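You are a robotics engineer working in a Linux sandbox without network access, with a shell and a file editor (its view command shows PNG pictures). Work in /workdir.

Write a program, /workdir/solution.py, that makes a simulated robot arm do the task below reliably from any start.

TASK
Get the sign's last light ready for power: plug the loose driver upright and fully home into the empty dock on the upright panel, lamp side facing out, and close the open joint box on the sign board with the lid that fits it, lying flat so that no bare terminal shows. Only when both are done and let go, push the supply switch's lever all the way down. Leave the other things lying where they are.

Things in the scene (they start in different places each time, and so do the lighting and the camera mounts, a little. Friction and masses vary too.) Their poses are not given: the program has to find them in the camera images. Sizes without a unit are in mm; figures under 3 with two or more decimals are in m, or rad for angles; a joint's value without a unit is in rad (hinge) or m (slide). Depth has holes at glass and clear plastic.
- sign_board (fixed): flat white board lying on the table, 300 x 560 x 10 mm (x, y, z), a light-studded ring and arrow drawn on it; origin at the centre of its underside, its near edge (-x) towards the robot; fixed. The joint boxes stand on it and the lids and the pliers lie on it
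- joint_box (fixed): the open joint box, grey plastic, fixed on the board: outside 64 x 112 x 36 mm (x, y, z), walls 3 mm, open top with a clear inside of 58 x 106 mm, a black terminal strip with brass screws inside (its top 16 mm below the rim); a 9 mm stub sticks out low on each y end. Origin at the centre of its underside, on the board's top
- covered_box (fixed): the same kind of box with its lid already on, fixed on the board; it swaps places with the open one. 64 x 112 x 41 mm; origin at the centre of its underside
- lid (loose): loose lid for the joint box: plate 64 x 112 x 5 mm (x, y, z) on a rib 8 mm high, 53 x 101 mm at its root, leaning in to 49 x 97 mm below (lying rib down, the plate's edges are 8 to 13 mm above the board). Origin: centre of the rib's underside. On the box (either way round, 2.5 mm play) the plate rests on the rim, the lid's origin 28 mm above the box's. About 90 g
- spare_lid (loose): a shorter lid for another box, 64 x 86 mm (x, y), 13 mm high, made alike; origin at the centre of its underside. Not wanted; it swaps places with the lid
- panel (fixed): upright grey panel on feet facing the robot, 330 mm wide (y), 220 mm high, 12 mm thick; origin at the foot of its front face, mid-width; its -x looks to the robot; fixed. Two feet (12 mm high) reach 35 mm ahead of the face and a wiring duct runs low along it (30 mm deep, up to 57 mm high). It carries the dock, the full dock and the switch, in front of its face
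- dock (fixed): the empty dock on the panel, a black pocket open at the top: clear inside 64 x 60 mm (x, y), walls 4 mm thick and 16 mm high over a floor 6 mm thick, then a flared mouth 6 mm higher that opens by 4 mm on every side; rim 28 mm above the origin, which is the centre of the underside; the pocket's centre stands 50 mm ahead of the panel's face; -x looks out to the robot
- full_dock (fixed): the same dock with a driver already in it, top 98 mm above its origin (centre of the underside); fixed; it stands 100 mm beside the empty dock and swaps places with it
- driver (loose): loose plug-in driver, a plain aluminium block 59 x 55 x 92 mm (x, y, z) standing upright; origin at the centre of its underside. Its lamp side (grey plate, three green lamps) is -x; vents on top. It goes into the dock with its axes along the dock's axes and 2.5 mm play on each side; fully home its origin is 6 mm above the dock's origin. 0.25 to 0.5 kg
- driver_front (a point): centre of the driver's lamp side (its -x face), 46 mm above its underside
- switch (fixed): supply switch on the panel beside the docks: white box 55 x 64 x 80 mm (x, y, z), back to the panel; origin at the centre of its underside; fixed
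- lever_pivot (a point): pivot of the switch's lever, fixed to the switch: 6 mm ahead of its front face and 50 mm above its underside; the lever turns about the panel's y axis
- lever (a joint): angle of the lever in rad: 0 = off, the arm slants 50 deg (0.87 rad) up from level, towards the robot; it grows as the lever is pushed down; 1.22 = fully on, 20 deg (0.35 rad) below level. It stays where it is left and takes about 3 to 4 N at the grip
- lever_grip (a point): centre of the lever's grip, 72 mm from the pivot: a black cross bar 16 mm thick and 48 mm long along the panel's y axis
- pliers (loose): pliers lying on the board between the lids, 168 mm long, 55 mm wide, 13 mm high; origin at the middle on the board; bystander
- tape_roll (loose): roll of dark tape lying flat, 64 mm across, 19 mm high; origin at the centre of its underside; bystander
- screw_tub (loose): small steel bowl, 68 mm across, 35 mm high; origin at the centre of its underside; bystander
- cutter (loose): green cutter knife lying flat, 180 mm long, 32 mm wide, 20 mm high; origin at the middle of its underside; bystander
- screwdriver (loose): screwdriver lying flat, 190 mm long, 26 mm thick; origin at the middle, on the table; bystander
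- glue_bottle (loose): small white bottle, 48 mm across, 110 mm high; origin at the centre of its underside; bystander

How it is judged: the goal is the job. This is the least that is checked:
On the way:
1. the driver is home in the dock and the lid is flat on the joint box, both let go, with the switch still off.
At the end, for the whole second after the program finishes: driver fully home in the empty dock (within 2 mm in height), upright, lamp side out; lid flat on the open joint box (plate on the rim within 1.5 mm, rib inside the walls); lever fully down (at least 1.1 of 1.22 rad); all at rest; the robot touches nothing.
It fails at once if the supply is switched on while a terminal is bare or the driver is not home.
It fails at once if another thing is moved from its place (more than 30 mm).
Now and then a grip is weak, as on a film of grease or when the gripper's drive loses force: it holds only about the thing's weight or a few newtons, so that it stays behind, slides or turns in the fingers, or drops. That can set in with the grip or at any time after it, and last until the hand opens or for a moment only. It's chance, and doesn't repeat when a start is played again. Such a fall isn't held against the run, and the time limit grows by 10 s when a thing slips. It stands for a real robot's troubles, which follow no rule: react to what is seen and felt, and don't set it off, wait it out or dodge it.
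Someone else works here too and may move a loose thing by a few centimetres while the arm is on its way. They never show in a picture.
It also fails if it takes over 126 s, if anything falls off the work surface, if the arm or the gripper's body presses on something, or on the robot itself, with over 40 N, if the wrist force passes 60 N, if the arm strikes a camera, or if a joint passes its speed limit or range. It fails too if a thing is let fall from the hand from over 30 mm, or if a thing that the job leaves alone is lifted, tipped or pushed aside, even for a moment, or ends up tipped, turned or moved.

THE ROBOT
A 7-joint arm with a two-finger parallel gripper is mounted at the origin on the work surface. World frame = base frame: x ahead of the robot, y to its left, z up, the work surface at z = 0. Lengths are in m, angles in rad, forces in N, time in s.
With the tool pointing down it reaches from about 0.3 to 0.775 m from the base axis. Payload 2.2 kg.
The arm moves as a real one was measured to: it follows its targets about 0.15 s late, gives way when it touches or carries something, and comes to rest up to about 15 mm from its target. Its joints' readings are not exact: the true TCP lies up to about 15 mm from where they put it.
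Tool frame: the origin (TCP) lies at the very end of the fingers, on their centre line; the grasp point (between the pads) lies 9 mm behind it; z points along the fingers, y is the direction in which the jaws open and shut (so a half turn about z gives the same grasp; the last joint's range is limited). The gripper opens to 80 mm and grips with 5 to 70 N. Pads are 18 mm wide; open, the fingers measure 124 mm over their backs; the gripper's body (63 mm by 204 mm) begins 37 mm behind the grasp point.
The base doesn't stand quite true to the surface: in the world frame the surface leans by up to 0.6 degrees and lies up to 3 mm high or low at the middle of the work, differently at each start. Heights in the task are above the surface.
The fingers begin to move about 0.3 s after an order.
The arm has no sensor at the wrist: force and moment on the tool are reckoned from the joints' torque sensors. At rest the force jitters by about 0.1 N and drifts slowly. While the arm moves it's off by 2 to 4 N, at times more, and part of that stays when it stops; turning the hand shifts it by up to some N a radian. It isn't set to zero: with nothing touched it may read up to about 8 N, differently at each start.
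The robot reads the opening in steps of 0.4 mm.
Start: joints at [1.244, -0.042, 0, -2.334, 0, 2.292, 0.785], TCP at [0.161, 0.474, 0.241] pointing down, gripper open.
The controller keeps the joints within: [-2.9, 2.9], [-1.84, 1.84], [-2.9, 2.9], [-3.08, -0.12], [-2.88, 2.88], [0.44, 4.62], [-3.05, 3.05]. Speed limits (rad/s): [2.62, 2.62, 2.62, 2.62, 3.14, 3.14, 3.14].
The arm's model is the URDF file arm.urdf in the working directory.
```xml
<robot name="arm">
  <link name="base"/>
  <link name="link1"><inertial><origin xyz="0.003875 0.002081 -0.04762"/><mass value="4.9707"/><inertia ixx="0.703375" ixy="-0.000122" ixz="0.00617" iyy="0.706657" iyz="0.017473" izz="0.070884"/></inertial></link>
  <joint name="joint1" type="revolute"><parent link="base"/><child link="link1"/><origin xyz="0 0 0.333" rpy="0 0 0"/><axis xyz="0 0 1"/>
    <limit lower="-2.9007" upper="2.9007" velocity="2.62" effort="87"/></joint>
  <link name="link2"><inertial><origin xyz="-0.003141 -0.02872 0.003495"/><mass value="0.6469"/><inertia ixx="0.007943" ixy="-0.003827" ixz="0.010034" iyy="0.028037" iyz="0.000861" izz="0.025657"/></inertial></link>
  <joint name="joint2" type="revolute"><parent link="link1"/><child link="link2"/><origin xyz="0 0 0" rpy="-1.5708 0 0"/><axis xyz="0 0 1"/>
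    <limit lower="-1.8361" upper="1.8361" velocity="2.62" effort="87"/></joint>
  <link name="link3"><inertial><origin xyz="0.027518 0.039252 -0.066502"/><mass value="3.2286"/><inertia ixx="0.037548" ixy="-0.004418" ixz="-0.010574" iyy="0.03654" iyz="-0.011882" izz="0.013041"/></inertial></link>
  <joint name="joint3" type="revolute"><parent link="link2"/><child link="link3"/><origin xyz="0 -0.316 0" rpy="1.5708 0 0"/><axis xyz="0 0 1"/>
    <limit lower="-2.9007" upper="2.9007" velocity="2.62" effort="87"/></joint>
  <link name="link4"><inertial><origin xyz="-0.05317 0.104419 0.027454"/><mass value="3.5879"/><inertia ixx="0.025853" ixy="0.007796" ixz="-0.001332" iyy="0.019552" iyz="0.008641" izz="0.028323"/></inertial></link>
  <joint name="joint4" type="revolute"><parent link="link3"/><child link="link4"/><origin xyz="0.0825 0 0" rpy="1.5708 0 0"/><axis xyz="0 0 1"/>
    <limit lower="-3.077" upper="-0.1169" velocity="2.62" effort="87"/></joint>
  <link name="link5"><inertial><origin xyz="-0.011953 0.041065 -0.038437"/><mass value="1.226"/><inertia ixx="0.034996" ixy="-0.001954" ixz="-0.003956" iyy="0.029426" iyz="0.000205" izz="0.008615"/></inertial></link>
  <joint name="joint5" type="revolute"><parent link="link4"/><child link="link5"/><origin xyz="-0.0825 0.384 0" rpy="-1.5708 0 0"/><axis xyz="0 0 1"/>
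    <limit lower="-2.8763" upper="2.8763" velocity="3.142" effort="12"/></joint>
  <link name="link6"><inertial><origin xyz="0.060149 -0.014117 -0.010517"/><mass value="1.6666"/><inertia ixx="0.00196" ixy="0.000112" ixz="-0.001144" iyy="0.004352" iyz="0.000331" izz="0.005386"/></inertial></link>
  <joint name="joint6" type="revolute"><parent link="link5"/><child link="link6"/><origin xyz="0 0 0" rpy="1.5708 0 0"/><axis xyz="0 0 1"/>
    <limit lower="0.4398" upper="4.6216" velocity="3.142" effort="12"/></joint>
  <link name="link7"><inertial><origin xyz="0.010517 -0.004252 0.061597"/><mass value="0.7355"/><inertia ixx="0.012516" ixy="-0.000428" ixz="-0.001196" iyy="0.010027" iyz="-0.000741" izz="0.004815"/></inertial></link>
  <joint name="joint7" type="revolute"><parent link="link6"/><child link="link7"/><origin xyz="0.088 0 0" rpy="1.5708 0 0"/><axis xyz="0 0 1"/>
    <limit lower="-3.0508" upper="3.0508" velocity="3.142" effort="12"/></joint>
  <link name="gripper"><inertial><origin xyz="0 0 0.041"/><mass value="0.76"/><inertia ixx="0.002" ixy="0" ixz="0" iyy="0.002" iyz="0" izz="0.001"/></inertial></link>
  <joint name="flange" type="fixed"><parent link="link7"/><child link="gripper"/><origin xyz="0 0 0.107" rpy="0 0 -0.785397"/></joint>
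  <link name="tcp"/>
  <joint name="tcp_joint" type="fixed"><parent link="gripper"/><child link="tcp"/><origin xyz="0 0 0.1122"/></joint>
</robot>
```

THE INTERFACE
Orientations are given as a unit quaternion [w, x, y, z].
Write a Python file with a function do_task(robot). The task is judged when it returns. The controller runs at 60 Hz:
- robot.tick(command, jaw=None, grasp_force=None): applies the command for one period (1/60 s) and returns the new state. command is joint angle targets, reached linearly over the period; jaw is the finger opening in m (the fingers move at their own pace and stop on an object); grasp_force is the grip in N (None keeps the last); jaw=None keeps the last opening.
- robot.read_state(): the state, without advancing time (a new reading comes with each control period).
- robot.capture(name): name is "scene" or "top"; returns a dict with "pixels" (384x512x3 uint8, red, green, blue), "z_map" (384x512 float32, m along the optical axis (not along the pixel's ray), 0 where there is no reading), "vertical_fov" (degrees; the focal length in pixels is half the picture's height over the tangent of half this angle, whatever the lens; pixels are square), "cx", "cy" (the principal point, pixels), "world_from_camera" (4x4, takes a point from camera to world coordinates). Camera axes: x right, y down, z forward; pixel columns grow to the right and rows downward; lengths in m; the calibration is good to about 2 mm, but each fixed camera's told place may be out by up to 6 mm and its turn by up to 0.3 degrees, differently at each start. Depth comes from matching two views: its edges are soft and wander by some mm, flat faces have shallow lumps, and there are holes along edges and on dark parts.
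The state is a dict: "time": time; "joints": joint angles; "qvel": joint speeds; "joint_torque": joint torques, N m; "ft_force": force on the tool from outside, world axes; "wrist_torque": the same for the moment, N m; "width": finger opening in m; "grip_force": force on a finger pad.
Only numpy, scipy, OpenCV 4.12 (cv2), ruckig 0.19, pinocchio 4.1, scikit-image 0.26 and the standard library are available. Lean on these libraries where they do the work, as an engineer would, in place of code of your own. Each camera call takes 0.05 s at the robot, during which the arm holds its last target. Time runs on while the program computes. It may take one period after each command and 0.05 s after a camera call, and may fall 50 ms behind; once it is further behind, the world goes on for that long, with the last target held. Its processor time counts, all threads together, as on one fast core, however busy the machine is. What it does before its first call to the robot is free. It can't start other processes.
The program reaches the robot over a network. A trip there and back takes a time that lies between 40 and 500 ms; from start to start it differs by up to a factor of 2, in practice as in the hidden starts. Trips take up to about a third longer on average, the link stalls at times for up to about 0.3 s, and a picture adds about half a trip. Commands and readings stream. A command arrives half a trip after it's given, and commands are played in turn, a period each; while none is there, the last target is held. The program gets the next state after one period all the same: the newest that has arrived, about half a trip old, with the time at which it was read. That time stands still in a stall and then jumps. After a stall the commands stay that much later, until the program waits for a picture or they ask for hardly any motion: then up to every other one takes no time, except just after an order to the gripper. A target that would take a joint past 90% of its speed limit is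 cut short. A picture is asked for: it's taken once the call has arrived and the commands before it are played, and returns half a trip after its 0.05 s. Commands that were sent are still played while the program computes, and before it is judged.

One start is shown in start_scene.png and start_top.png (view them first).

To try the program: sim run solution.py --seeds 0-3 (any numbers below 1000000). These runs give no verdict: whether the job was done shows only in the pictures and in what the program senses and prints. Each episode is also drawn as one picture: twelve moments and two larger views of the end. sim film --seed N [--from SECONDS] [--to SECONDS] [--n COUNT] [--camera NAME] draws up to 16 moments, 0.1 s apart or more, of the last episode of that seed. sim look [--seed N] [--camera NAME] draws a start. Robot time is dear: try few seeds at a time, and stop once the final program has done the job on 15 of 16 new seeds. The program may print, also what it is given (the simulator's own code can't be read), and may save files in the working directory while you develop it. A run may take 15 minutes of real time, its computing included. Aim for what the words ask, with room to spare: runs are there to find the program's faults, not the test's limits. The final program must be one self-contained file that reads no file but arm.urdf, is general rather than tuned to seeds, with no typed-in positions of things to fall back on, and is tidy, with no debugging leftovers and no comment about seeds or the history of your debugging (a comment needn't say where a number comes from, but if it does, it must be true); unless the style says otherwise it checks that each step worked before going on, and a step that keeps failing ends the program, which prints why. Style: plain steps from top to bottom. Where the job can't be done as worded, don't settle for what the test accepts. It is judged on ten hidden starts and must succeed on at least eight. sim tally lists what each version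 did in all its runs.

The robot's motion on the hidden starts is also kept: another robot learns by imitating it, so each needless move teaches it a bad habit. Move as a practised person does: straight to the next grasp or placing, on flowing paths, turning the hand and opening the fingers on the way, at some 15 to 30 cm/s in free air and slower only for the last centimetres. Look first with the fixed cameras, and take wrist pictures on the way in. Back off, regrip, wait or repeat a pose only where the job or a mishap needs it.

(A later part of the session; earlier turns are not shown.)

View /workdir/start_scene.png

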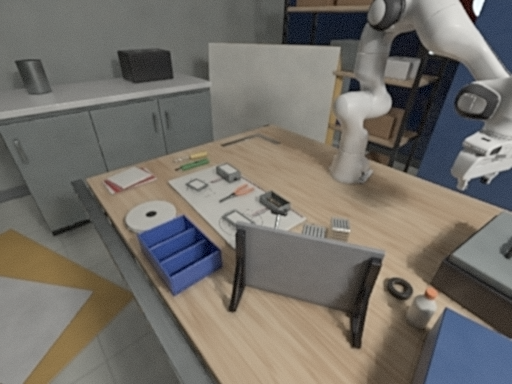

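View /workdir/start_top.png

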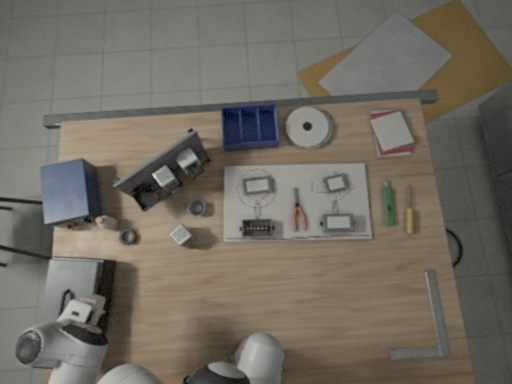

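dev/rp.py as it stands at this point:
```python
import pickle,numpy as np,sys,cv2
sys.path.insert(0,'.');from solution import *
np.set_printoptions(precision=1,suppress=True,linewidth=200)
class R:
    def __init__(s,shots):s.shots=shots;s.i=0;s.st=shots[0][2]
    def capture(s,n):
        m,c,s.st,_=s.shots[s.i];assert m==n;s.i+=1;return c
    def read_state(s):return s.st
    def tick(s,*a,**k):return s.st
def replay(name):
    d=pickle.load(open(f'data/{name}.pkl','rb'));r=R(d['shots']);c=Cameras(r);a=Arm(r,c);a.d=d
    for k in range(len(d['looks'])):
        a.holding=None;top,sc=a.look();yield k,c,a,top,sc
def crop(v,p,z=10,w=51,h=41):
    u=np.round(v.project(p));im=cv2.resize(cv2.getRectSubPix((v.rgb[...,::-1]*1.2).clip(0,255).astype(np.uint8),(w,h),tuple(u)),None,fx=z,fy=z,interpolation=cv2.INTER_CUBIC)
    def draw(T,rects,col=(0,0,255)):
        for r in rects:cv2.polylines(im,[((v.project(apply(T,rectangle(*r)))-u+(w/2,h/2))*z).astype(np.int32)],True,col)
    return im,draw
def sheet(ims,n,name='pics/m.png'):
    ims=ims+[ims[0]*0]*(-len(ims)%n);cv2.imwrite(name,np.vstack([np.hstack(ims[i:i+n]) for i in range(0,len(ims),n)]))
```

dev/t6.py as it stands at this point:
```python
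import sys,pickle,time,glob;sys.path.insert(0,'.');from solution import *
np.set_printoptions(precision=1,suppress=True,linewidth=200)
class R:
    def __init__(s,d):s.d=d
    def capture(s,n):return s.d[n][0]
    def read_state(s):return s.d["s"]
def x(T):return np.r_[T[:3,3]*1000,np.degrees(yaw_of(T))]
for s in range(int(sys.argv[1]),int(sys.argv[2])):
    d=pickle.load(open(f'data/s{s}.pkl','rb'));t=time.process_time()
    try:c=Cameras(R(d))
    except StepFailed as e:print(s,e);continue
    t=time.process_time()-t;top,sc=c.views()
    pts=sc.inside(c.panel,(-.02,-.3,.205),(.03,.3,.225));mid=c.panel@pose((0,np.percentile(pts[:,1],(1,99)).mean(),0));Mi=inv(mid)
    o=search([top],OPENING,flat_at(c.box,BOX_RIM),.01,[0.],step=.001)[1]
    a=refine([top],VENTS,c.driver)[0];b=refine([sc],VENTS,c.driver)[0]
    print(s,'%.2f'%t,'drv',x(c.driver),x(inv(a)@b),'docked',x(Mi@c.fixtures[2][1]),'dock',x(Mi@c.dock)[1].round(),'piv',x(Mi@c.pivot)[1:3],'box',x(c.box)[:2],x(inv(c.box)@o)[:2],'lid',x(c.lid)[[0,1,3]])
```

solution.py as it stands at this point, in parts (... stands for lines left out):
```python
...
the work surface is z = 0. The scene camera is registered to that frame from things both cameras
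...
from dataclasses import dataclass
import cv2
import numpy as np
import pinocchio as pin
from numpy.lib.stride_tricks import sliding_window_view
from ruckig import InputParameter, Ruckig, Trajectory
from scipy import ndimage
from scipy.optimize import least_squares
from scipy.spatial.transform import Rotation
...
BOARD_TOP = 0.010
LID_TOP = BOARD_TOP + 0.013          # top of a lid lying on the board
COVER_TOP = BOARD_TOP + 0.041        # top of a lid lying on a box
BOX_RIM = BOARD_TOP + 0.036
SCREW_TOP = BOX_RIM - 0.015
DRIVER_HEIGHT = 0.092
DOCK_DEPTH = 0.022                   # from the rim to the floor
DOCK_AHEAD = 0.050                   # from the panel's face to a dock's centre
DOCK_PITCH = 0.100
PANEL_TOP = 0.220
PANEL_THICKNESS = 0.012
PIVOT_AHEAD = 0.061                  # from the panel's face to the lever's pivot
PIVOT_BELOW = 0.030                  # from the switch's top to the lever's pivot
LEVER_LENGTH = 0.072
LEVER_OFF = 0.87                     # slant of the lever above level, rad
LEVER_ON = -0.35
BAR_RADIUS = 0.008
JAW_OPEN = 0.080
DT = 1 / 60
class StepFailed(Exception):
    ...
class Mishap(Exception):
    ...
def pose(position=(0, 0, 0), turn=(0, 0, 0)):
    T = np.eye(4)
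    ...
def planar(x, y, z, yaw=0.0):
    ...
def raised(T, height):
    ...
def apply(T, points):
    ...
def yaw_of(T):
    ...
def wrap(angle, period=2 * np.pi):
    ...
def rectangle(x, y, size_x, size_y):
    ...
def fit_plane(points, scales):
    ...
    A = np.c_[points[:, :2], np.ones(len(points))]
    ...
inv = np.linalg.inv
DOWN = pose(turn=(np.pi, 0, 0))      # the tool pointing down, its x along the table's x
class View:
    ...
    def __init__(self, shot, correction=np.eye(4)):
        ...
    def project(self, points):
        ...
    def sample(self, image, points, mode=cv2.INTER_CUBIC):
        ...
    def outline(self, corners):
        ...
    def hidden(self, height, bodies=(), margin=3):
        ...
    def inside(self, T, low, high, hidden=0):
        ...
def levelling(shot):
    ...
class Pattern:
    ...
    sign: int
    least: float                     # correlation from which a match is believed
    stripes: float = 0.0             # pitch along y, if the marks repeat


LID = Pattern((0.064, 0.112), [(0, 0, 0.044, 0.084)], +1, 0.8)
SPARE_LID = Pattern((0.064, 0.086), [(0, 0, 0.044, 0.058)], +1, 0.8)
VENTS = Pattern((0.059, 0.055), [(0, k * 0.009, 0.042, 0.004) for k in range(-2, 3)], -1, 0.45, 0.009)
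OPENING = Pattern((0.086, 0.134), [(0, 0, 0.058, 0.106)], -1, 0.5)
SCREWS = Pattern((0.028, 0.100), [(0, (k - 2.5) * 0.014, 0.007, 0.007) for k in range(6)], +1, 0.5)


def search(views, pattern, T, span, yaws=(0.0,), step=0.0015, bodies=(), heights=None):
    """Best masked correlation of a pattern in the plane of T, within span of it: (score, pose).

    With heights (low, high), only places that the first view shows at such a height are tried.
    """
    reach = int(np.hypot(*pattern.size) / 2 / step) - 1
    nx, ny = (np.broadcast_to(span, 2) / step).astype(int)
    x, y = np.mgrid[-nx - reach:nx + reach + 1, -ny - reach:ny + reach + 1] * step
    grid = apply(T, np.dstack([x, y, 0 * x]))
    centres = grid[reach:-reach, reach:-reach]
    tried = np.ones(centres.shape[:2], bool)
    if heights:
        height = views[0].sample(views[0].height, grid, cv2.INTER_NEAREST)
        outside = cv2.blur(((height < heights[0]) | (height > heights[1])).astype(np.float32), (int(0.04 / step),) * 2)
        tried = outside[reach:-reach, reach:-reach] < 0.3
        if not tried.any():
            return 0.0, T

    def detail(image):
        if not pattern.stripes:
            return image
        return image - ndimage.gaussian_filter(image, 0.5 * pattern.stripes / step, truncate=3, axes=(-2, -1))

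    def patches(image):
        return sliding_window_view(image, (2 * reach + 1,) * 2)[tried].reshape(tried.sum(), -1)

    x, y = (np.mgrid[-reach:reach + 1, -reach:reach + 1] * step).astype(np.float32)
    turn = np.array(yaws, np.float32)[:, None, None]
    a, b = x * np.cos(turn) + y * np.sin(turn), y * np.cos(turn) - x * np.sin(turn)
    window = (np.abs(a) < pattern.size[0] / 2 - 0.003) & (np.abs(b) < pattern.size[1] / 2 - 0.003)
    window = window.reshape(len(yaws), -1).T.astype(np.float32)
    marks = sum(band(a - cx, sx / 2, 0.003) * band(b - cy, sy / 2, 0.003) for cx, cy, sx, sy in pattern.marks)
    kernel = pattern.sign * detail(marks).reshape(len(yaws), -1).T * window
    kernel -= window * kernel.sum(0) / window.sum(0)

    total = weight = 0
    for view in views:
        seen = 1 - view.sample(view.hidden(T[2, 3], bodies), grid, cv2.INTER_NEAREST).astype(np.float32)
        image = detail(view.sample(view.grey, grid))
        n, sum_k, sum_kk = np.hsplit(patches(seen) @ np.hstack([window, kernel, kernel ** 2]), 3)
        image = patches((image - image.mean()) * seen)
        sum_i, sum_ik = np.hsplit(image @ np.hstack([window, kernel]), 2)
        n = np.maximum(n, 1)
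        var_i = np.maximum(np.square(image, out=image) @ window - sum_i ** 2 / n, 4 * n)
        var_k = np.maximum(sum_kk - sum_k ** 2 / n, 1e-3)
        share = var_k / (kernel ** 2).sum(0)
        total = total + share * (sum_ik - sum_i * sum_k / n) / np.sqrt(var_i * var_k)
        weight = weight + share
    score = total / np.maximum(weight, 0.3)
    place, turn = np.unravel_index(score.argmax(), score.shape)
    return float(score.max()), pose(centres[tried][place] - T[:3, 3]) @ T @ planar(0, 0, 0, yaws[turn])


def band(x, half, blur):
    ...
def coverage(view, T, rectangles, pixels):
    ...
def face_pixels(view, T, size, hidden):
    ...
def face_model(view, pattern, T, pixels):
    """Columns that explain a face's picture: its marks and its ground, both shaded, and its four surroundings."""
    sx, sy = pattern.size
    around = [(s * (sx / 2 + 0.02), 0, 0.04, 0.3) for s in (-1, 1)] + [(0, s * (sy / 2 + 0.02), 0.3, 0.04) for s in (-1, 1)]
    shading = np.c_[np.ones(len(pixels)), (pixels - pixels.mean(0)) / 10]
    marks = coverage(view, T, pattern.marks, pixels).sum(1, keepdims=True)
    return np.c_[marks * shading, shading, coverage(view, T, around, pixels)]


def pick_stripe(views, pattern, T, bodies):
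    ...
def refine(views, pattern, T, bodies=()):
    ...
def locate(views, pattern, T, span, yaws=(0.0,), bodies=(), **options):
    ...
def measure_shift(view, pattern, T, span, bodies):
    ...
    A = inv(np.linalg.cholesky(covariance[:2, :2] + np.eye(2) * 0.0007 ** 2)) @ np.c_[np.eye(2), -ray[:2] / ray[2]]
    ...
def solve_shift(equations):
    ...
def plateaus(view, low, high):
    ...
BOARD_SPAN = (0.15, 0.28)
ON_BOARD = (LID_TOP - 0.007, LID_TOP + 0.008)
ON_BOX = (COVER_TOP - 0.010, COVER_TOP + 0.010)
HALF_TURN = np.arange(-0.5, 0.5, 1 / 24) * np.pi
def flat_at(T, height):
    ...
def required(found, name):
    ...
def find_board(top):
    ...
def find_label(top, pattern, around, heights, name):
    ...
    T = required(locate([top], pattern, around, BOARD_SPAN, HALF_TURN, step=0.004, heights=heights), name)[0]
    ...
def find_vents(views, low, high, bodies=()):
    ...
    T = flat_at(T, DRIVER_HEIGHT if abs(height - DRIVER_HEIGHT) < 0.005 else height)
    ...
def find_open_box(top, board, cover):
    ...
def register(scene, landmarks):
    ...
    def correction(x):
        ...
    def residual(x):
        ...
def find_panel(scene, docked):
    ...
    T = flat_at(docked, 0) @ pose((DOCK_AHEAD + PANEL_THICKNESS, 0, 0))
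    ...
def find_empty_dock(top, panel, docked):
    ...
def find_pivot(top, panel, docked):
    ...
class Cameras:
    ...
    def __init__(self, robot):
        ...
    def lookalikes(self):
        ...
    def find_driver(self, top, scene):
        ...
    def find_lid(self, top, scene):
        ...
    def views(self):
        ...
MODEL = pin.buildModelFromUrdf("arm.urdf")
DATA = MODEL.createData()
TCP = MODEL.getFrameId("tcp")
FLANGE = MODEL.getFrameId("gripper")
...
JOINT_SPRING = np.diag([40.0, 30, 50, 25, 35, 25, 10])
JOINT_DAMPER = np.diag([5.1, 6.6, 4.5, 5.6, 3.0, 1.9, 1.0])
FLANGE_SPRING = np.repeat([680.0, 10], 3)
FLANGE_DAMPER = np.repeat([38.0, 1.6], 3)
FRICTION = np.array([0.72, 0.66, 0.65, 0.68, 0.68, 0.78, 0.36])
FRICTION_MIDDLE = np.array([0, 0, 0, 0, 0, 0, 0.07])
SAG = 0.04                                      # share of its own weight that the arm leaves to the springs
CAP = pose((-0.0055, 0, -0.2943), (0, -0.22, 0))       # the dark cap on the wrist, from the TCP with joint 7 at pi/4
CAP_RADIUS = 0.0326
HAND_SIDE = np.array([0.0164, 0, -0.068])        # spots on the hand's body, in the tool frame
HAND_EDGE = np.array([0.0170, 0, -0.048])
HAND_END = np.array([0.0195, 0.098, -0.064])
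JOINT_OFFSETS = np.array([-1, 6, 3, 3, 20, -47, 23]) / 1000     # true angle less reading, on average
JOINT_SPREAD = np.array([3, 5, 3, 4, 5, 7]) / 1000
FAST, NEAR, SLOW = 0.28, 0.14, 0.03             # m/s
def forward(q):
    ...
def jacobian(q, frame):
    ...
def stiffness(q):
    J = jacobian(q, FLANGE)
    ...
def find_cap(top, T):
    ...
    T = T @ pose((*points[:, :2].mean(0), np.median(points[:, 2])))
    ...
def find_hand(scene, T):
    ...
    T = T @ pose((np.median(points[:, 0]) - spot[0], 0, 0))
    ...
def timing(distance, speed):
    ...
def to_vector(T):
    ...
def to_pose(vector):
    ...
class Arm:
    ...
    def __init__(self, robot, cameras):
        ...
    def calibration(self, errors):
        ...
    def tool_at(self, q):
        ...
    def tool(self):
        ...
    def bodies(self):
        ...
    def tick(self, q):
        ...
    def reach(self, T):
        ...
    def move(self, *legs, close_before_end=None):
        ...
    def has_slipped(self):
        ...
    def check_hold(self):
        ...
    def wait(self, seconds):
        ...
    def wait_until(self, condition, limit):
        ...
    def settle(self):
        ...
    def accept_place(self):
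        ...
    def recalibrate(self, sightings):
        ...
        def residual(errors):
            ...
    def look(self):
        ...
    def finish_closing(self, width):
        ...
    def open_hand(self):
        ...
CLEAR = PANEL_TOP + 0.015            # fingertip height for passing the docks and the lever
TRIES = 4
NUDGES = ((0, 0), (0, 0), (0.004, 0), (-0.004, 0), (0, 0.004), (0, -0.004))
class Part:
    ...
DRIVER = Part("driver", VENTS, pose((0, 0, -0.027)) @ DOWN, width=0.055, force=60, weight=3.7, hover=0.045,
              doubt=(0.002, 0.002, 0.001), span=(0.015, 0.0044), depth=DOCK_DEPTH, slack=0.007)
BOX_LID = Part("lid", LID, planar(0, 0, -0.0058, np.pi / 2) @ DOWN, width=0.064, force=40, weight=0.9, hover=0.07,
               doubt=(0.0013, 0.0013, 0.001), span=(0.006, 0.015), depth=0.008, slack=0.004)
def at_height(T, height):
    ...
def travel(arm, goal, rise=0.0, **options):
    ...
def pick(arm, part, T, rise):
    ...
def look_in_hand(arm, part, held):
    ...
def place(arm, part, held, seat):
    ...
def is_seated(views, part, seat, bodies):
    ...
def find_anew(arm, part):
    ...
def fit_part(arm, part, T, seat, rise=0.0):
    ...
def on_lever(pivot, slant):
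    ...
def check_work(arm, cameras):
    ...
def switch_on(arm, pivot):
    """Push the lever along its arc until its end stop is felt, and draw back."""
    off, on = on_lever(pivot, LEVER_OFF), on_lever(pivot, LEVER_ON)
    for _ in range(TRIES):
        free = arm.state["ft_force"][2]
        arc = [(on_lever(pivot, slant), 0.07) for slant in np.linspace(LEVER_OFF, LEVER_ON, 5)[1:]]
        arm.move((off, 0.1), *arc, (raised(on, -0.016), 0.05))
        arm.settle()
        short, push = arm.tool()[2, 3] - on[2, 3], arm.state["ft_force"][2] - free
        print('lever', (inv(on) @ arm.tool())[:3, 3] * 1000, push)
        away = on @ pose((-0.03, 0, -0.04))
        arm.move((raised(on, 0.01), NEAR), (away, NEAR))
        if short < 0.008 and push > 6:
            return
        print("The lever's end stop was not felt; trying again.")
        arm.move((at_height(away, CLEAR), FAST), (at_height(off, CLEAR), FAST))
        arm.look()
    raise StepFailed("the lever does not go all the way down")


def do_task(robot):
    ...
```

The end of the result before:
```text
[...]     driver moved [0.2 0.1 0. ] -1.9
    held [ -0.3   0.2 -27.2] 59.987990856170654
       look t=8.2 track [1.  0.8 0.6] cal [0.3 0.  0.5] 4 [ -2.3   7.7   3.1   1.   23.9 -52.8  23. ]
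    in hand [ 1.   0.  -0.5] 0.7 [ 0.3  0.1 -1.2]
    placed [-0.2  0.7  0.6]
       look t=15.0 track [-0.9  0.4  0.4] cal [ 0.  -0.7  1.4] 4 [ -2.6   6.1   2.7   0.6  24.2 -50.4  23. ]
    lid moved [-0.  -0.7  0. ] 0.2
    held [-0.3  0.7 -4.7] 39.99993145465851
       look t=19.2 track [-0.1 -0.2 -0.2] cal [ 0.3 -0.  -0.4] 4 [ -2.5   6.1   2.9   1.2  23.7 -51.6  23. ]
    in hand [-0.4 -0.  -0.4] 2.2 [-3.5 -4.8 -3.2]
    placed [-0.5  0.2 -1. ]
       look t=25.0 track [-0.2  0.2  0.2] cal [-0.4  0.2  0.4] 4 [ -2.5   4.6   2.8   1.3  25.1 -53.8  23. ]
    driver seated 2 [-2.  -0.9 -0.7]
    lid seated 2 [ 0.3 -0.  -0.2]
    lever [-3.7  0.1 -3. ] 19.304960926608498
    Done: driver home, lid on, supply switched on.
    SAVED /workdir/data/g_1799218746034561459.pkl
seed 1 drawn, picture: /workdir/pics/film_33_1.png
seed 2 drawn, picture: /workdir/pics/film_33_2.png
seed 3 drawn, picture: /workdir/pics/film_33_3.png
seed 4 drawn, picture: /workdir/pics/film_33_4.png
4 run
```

```bash
cd /workdir; python - <<'E'
s=open('solution.py').read()
def rep(a,b):
    global s
    assert s.count(a)==1,(s.count(a),a)
    s=s.replace(a,b)
rep("    return np.c_[marks * shading, shading,","    shaded = (1, 1, 1) if len(pattern.marks) == 1 else (1, 0, 0)      # on narrow marks, shading would pass for a shift\n    return np.c_[marks * shading * shaded, shading,")
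rep("0.042, 0.004","0.045, 0.004");rep("on, -0.016","on, -0.014")
open('solution.py','w').write(s)
E
cat > dev/t10.py <<'E'
import sys;sys.path.insert(0,'dev');from rp import *;import solution as S
class R2:
    def __init__(s,d):s.d=d
    def capture(s,n):return s.d[n][0]
    def read_state(s):return s.d['s']
o=S.search;L=[]
def se(*a,**k):
    r=o(*a,**k);L.append('%s%d:%.2f'%({id(LID):'L',id(SPARE_LID):'S',id(VENTS):'V',id(OPENING):'O',id(SCREWS):'W'}[id(a[1])],len(a[0]),r[0]));return r
S.search=se
for s in range(int(sys.argv[1]),int(sys.argv[2])):
    L.clear()
    try:c=Cameras(R2(pickle.load(open(f'data/s{s}.pkl','rb'))))
    except StepFailed as e:print(e)
    print(s,*L)
E
export OMP_NUM_THREADS=1 OPENBLAS_NUM_THREADS=1; python dev/t10.py 0 16; python dev/t6.py 0 16
```

```text
0 L1:0.96 L1:0.97 S1:0.98 O1:0.79 W1:0.84 V1:0.57 V1:0.61 L1:0.97 L1:0.96 S1:0.99 V1:0.90 V2:0.22 V2:0.56 V2:0.62
1 L1:0.96 L1:0.97 S1:0.95 O1:0.83 W1:0.93 V1:0.51 V1:0.51 L1:0.98 L1:0.97 S1:0.95 V1:0.80 V2:0.27 V2:0.52 V2:0.51
2 L1:0.97 L1:0.97 S1:0.96 O1:0.78 W1:0.79 V1:0.48 V1:0.49 L1:0.98 L1:0.95 S1:0.96 V1:0.83 V2:0.30 V2:0.55 V2:0.57
3 L1:0.96 L1:0.95 S1:0.97 O1:0.81 W1:0.77 V1:0.46 V1:0.49 L1:0.97 L1:0.88 S1:0.96 V1:0.79 V2:0.28 V2:0.52 V2:0.52
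the driver is not to be seen
4 L1:0.97 L1:0.98 S1:0.95 O1:0.85 W1:0.87 V1:0.52 V1:0.51 L1:0.97 L1:0.96 S1:0.98 V1:0.86 V2:0.24 V2:0.40
5 L1:0.97 L1:0.97 S1:0.98 O1:0.75 W1:0.90 V1:0.50 V1:0.49 L1:0.95 L1:0.97 S1:0.95 V1:0.86 V2:0.28 V2:0.69 V2:0.69
6 L1:0.97 L1:0.98 S1:0.98 O1:0.85 W1:0.85 V1:0.63 V1:0.67 L1:0.96 L1:0.97 S1:0.26 V1:0.81 V2:0.30 V2:0.48 V2:0.50
7 L1:0.99 L1:0.97 S1:0.98 O1:0.83 W1:0.80 V1:0.53 V1:0.54 L1:0.98 L1:0.96 S1:0.76 V1:0.85 V2:0.22 V2:0.56 V2:0.64
8 L1:0.97 L1:0.96 S1:0.94 O1:0.84 W1:0.82 V1:0.59 V1:0.59 L1:0.96 L1:0.95 S1:0.44 V1:0.80 V2:0.30 V2:0.57 V2:0.56
9 L1:0.98 L1:0.97 S1:0.97 O1:0.74 W1:0.86 V1:0.47 V1:0.50 L1:0.94 L1:0.96 S1:0.96 V1:0.85 V2:0.35 V2:0.58 V2:0.63
10 L1:0.95 L1:0.96 S1:0.95 O1:0.83 W1:0.89 V1:0.47 V1:0.51 L1:0.98 L1:0.94 S1:0.95 V1:0.87 V2:0.21 V2:0.46 V2:0.55
the driver is not to be seen
11 L1:0.94 L1:0.97 S1:0.94 O1:0.76 W1:0.83 V1:0.50 V1:0.52 L1:0.94 L1:0.95 S1:0.89 V1:0.65 V2:0.33 V2:0.42
12 L1:0.96 L1:0.96 S1:0.96 O1:0.81 W1:0.91 V1:0.49 V1:0.51 L1:0.98 L1:0.94 S1:0.97 V1:0.88 V2:0.28 V2:0.54 V2:0.55
the driver is not to be seen
13 L1:0.98 L1:0.97 S1:0.96 O1:0.67 W1:0.82 V1:0.48 V1:0.49 L1:0.97 L1:0.96 S1:0.23 V1:0.81 V2:0.30 V2:0.45
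the full dock is not to be seen
14 L1:0.98 L1:0.97 S1:0.99 O1:0.78 W1:0.93 V1:0.44
the full dock is not to be seen
15 L1:0.95 L1:0.97 S1:0.96 O1:0.76 W1:0.93 V1:0.42
0 0.19 drv [424.4 224.7  92.   35.7] [0.8 1.4 0.  2. ] docked [-50.4  12.6 185.7  -0.1] dock 113.0 piv [-86.8 132.1] box [ 447.3 -325.6] [ 0. -1.] lid [ 589.8 -331.7    9.4]
1 0.18 drv [415.1 224.5  92.   20.8] [ 1.5  2.   0.  -0.6] docked [-49.8  12.6 186.2  -1.7] dock 113.0 piv [-94.1 132.3] box [ 451.5 -318.2] [-1. -1.] lid [589.6 -20.4 -10. ]
2 0.16 drv [438.2 243.2  92.   14.6] [-2.   1.4  0.   2.1] docked [-50.5  12.3 186.    0.6] dock 112.0 piv [-87.3 138.4] box [ 439.9 -328.3] [0. 0.] lid [ 601.3 -346.    13.5]
3 0.17 drv [422.7 273.2  92.   30.2] [ 5.7 -0.6  0.   0.1] docked [-50.4  11.4 188.8   1.3] dock 111.0 piv [-92.8 134.7] box [ 444.7 -346.5] [0. 1.] lid [597.8 -33.8  -6.9]
4 the driver is not to be seen
5 0.16 drv [400.9 221.2  92.   20.4] [-0.9 -0.2  0.   2.4] docked [-45.4  15.2 186.7  -0.7] dock 115.0 piv [-83.3 131.8] box [449.8 -22.5] [1. 1.] lid [611.2 -18.4  -4.2]
6 0.15 drv [392.2 280.1  92.   36.4] [-1.2 -2.5  0.   1.2] docked [-46.4 116.  186.    0.3] dock 16.0 piv [-88.4 129.3] box [455.9 -35.6] [-1.  0.] lid [ 612.5 -327.3  -16.3]
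7 0.16 drv [413.4 279.8  92.   28.9] [0.5 0.7 0.  1.1] docked [-49.8  12.6 187.7   0. ] dock 113.0 piv [-89.5 127.5] box [ 449.7 -320.2] [ 0. -1.] lid [ 598.8 -329.    15.5]
8 0.15 drv [441.3 195.2  92.   21.4] [2.4 1.1 0.  1.7] docked [-49.5  13.  186.7  -0.4] dock 113.0 piv [-93.7 138.5] box [444.8 -25.5] [0. 1.] lid [ 593.8 -309.4   -7.2]
9 0.16 drv [436.3 195.9  92.   29.1] [ 0.2 -0.7  0.   1. ] docked [-46.6  13.7 188.6  -0. ] dock 114.0 piv [-91.2 129.8] box [462.3 -33.5] [-1.  2.] lid [ 629.  -314.6   -4.9]
10 0.16 drv [406.2 200.4  92.   17.1] [-2.2  0.7  0.  -0.1] docked [-50.3  11.3 187.3  -1. ] dock 111.0 piv [-88.2 133. ] box [ 448.4 -328.7] [ 0. -1.] lid [ 610.3 -329.   -14.3]
11 the driver is not to be seen
12 0.16 drv [398.8 277.7  92.   30. ] [-0.5  2.1  0.   0.7] docked [-50.   12.  186.6   0.1] dock 112.0 piv [-87.2 126.5] box [ 444.4 -308.6] [-2.  0.] lid [ 585.4 -326.6   -2.8]
13 the driver is not to be seen
14 the full dock is not to be seen
15 the full dock is not to be seen
```

```bash
cd /workdir; python - <<'E'
s=open('solution.py').read()
def rep(a,b):
    global s
    assert s.count(a)==1,(s.count(a),a)
    s=s.replace(a,b)
rep("""        image = detail(view.sample(view.grey, grid))
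""","""        image = detail(view.sample(view.grey, grid))
        if pattern.stripes:
            image = 8 * np.tanh(image / 8)           # glints on the edges must not outweigh the faint stripes
""")
rep("0.5 * pattern.stripes / step","0.3 * pattern.stripes / step")
rep("band(a - cx, sx / 2, 0.003) * band(b - cy, sy / 2, 0.003)","band(a - cx, sx / 2, 0.0025) * band(b - cy, sy / 2, 0.0025)")
rep("0.045, 0.004","0.044, 0.004")
open('solution.py','w').write(s)
E
export OMP_NUM_THREADS=1 OPENBLAS_NUM_THREADS=1; python dev/t10.py 0 16; python dev/t6.py 0 16
```

```text
0 L1:0.96 L1:0.97 S1:0.97 O1:0.79 W1:0.82 V1:0.68 V1:0.73 L1:0.97 L1:0.96 S1:0.99 V1:0.95 V2:0.20 V2:0.65 V2:0.70
1 L1:0.96 L1:0.97 S1:0.95 O1:0.82 W1:0.91 V1:0.61 V1:0.64 L1:0.97 L1:0.97 S1:0.94 V1:0.87 V2:0.27 V2:0.55 V2:0.52
2 L1:0.97 L1:0.97 S1:0.96 O1:0.77 W1:0.77 V1:0.58 V1:0.63 L1:0.97 L1:0.95 S1:0.96 V1:0.91 V2:0.26 V2:0.63 V2:0.64
3 L1:0.96 L1:0.95 S1:0.97 O1:0.80 W1:0.77 V1:0.52 V1:0.58 L1:0.97 L1:0.88 S1:0.96 V1:0.86 V2:0.22 V2:0.62 V2:0.62
the driver is not to be seen
4 L1:0.97 L1:0.98 S1:0.95 O1:0.85 W1:0.85 V1:0.61 V1:0.61 L1:0.97 L1:0.95 S1:0.98 V1:0.91 V2:0.21 V2:0.43
5 L1:0.97 L1:0.96 S1:0.98 O1:0.74 W1:0.87 V1:0.70 V1:0.68 L1:0.95 L1:0.97 S1:0.95 V1:0.93 V2:0.24 V2:0.77 V2:0.79
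6 L1:0.97 L1:0.98 S1:0.98 O1:0.85 W1:0.84 V1:0.69 V1:0.75 L1:0.95 L1:0.97 S1:0.27 V1:0.82 V2:0.27 V2:0.46 V2:0.48
7 L1:0.99 L1:0.97 S1:0.97 O1:0.82 W1:0.78 V1:0.64 V1:0.66 L1:0.97 L1:0.95 S1:0.77 V1:0.91 V2:0.27 V2:0.66 V2:0.72
8 L1:0.97 L1:0.96 S1:0.94 O1:0.84 W1:0.81 V1:0.71 V1:0.72 L1:0.95 L1:0.94 S1:0.46 V1:0.88 V2:0.25 V2:0.63 V2:0.63
9 L1:0.98 L1:0.97 S1:0.97 O1:0.74 W1:0.84 V1:0.63 V1:0.71 L1:0.93 L1:0.96 S1:0.96 V1:0.90 V2:0.26 V2:0.69 V2:0.71
10 L1:0.95 L1:0.96 S1:0.95 O1:0.82 W1:0.88 V1:0.58 V1:0.63 L1:0.98 L1:0.94 S1:0.95 V1:0.93 V2:0.21 V2:0.56 V2:0.62
the driver is not to be seen
11 L1:0.94 L1:0.97 S1:0.94 O1:0.76 W1:0.81 V1:0.65 V1:0.69 L1:0.93 L1:0.94 S1:0.88 V1:0.76 V2:0.27 V2:0.33
12 L1:0.96 L1:0.96 S1:0.96 O1:0.81 W1:0.88 V1:0.61 V1:0.66 L1:0.98 L1:0.94 S1:0.97 V1:0.94 V2:0.24 V2:0.55 V2:0.59
13 L1:0.98 L1:0.97 S1:0.96 O1:0.67 W1:0.81 V1:0.67 V1:0.69 L1:0.97 L1:0.95 S1:0.24 V1:0.88 V2:0.26 V2:0.52 V2:0.59
14 L1:0.97 L1:0.97 S1:0.99 O1:0.78 W1:0.90 V1:0.63 V1:0.69 L1:0.95 L1:0.95 S1:0.95 V1:0.91 V2:0.28 V2:0.61 V2:0.67
15 L1:0.95 L1:0.96 S1:0.96 O1:0.76 W1:0.90 V1:0.57 V1:0.61 L1:0.95 L1:0.94 S1:0.64 V1:0.85 V2:0.26 V2:0.56 V2:0.54
0 0.16 drv [424.7 225.   92.   36. ] [0.3 1.4 0.  1.6] docked [-50.6  12.7 185.7  -0.1] dock 113.0 piv [-86.7 132.1] box [ 447.3 -325.6] [ 0. -1.] lid [ 589.8 -331.7    9.4]
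1 0.16 drv [414.9 224.4  92.   20.6] [ 1.6  2.   0.  -0.3] docked [-50.3  12.6 186.2  -1.7] dock 113.0 piv [-94.1 132.3] box [ 451.5 -318.2] [-1. -1.] lid [589.6 -20.4 -10. ]
2 0.18 drv [438.1 243.2  92.   14.5] [-1.9  1.4  0.   2.2] docked [-50.6  12.4 186.3   0.2] dock 112.0 piv [-87.3 138.4] box [ 439.9 -328.3] [-0. -1.] lid [ 601.3 -346.    13.5]
3 0.17 drv [424.6 274.2  92.   30.6] [-2.6 -0.1  0.  -1. ] docked [-49.9  11.5 188.9   1. ] dock 111.0 piv [-92.4 134.7] box [ 444.7 -346.5] [0. 1.] lid [597.8 -33.8  -6.9]
4 the driver is not to be seen
5 0.17 drv [401.5 221.5  92.   20.5] [-0.7 -0.1  0.   2.6] docked [-45.6  15.2 186.7  -0.8] dock 115.0 piv [-83.3 131.8] box [449.8 -22.5] [1. 1.] lid [611.2 -18.4  -4.2]
6 0.16 drv [392.4 280.2  92.   36.3] [-0.4 -2.5  0.   1.4] docked [-46.8 116.1 186.    0.2] dock 16.0 piv [-88.3 129.3] box [455.8 -35.6] [-1.  0.] lid [ 612.5 -327.3  -16.3]
7 0.17 drv [413.6 280.   92.   28.8] [0.5 0.8 0.  1.1] docked [-49.8  12.7 187.7  -0.5] dock 113.0 piv [-89.5 127.5] box [ 449.7 -320.2] [ 0. -1.] lid [ 598.8 -329.    15.5]
8 0.16 drv [441.6 195.4  92.   21.2] [2.5 1.2 0.  2. ] docked [-49.8  13.  186.7   0. ] dock 113.0 piv [-93.6 138.5] box [444.8 -25.5] [0. 1.] lid [ 593.8 -309.4   -7.2]
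9 0.16 drv [436.5 196.1  92.   29.3] [-0.3 -0.6  0.   0.7] docked [-47.2  13.7 188.5   0. ] dock 114.0 piv [-91.2 129.7] box [462.3 -33.5] [-1.  2.] lid [ 629.  -314.6   -4.9]
10 0.16 drv [406.4 200.5  92.   17.1] [-2.3  0.8  0.  -0.3] docked [-49.9  11.3 187.3  -0.8] dock 111.0 piv [-88.1 133.1] box [ 448.4 -328.7] [ 0. -1.] lid [ 610.3 -329.   -14.3]
11 the driver is not to be seen
12 0.17 drv [399.2 277.7  92.   30.3] [-1.2  2.1  0.   0.2] docked [-50.3  12.  186.6   0.1] dock 112.0 piv [-87.2 126.5] box [ 444.4 -308.6] [-2. -1.] lid [ 585.4 -326.6   -2.8]
13 0.17 drv [428.9 239.8  92.   24.1] [2.2 1.5 0.  2. ] docked [-46.1  14.3 187.7   0.4] dock 114.0 piv [-80.4 132.7] box [ 462.7 -313.1] [-1. -1.] lid [ 610.2 -310.6   -0.6]
14 0.22 drv [395.1 282.   92.   10.9] [ 0.2 -0.1  0.   2.3] docked [-48.  113.8 185.9  -0.5] dock 14.0 piv [-85.7 124.3] box [447.7 -33.2] [0. 0.] lid [603.   -8.7  -6.9]
15 0.17 drv [435.2 199.7  92.   13.6] [0.9 1.4 0.  0.2] docked [-50.   14.  187.3  -2.3] dock 114.0 piv [-91.6 130.7] box [458.5 -20. ] [-1.  0.] lid [ 608.1 -351.7   -6.9]
```

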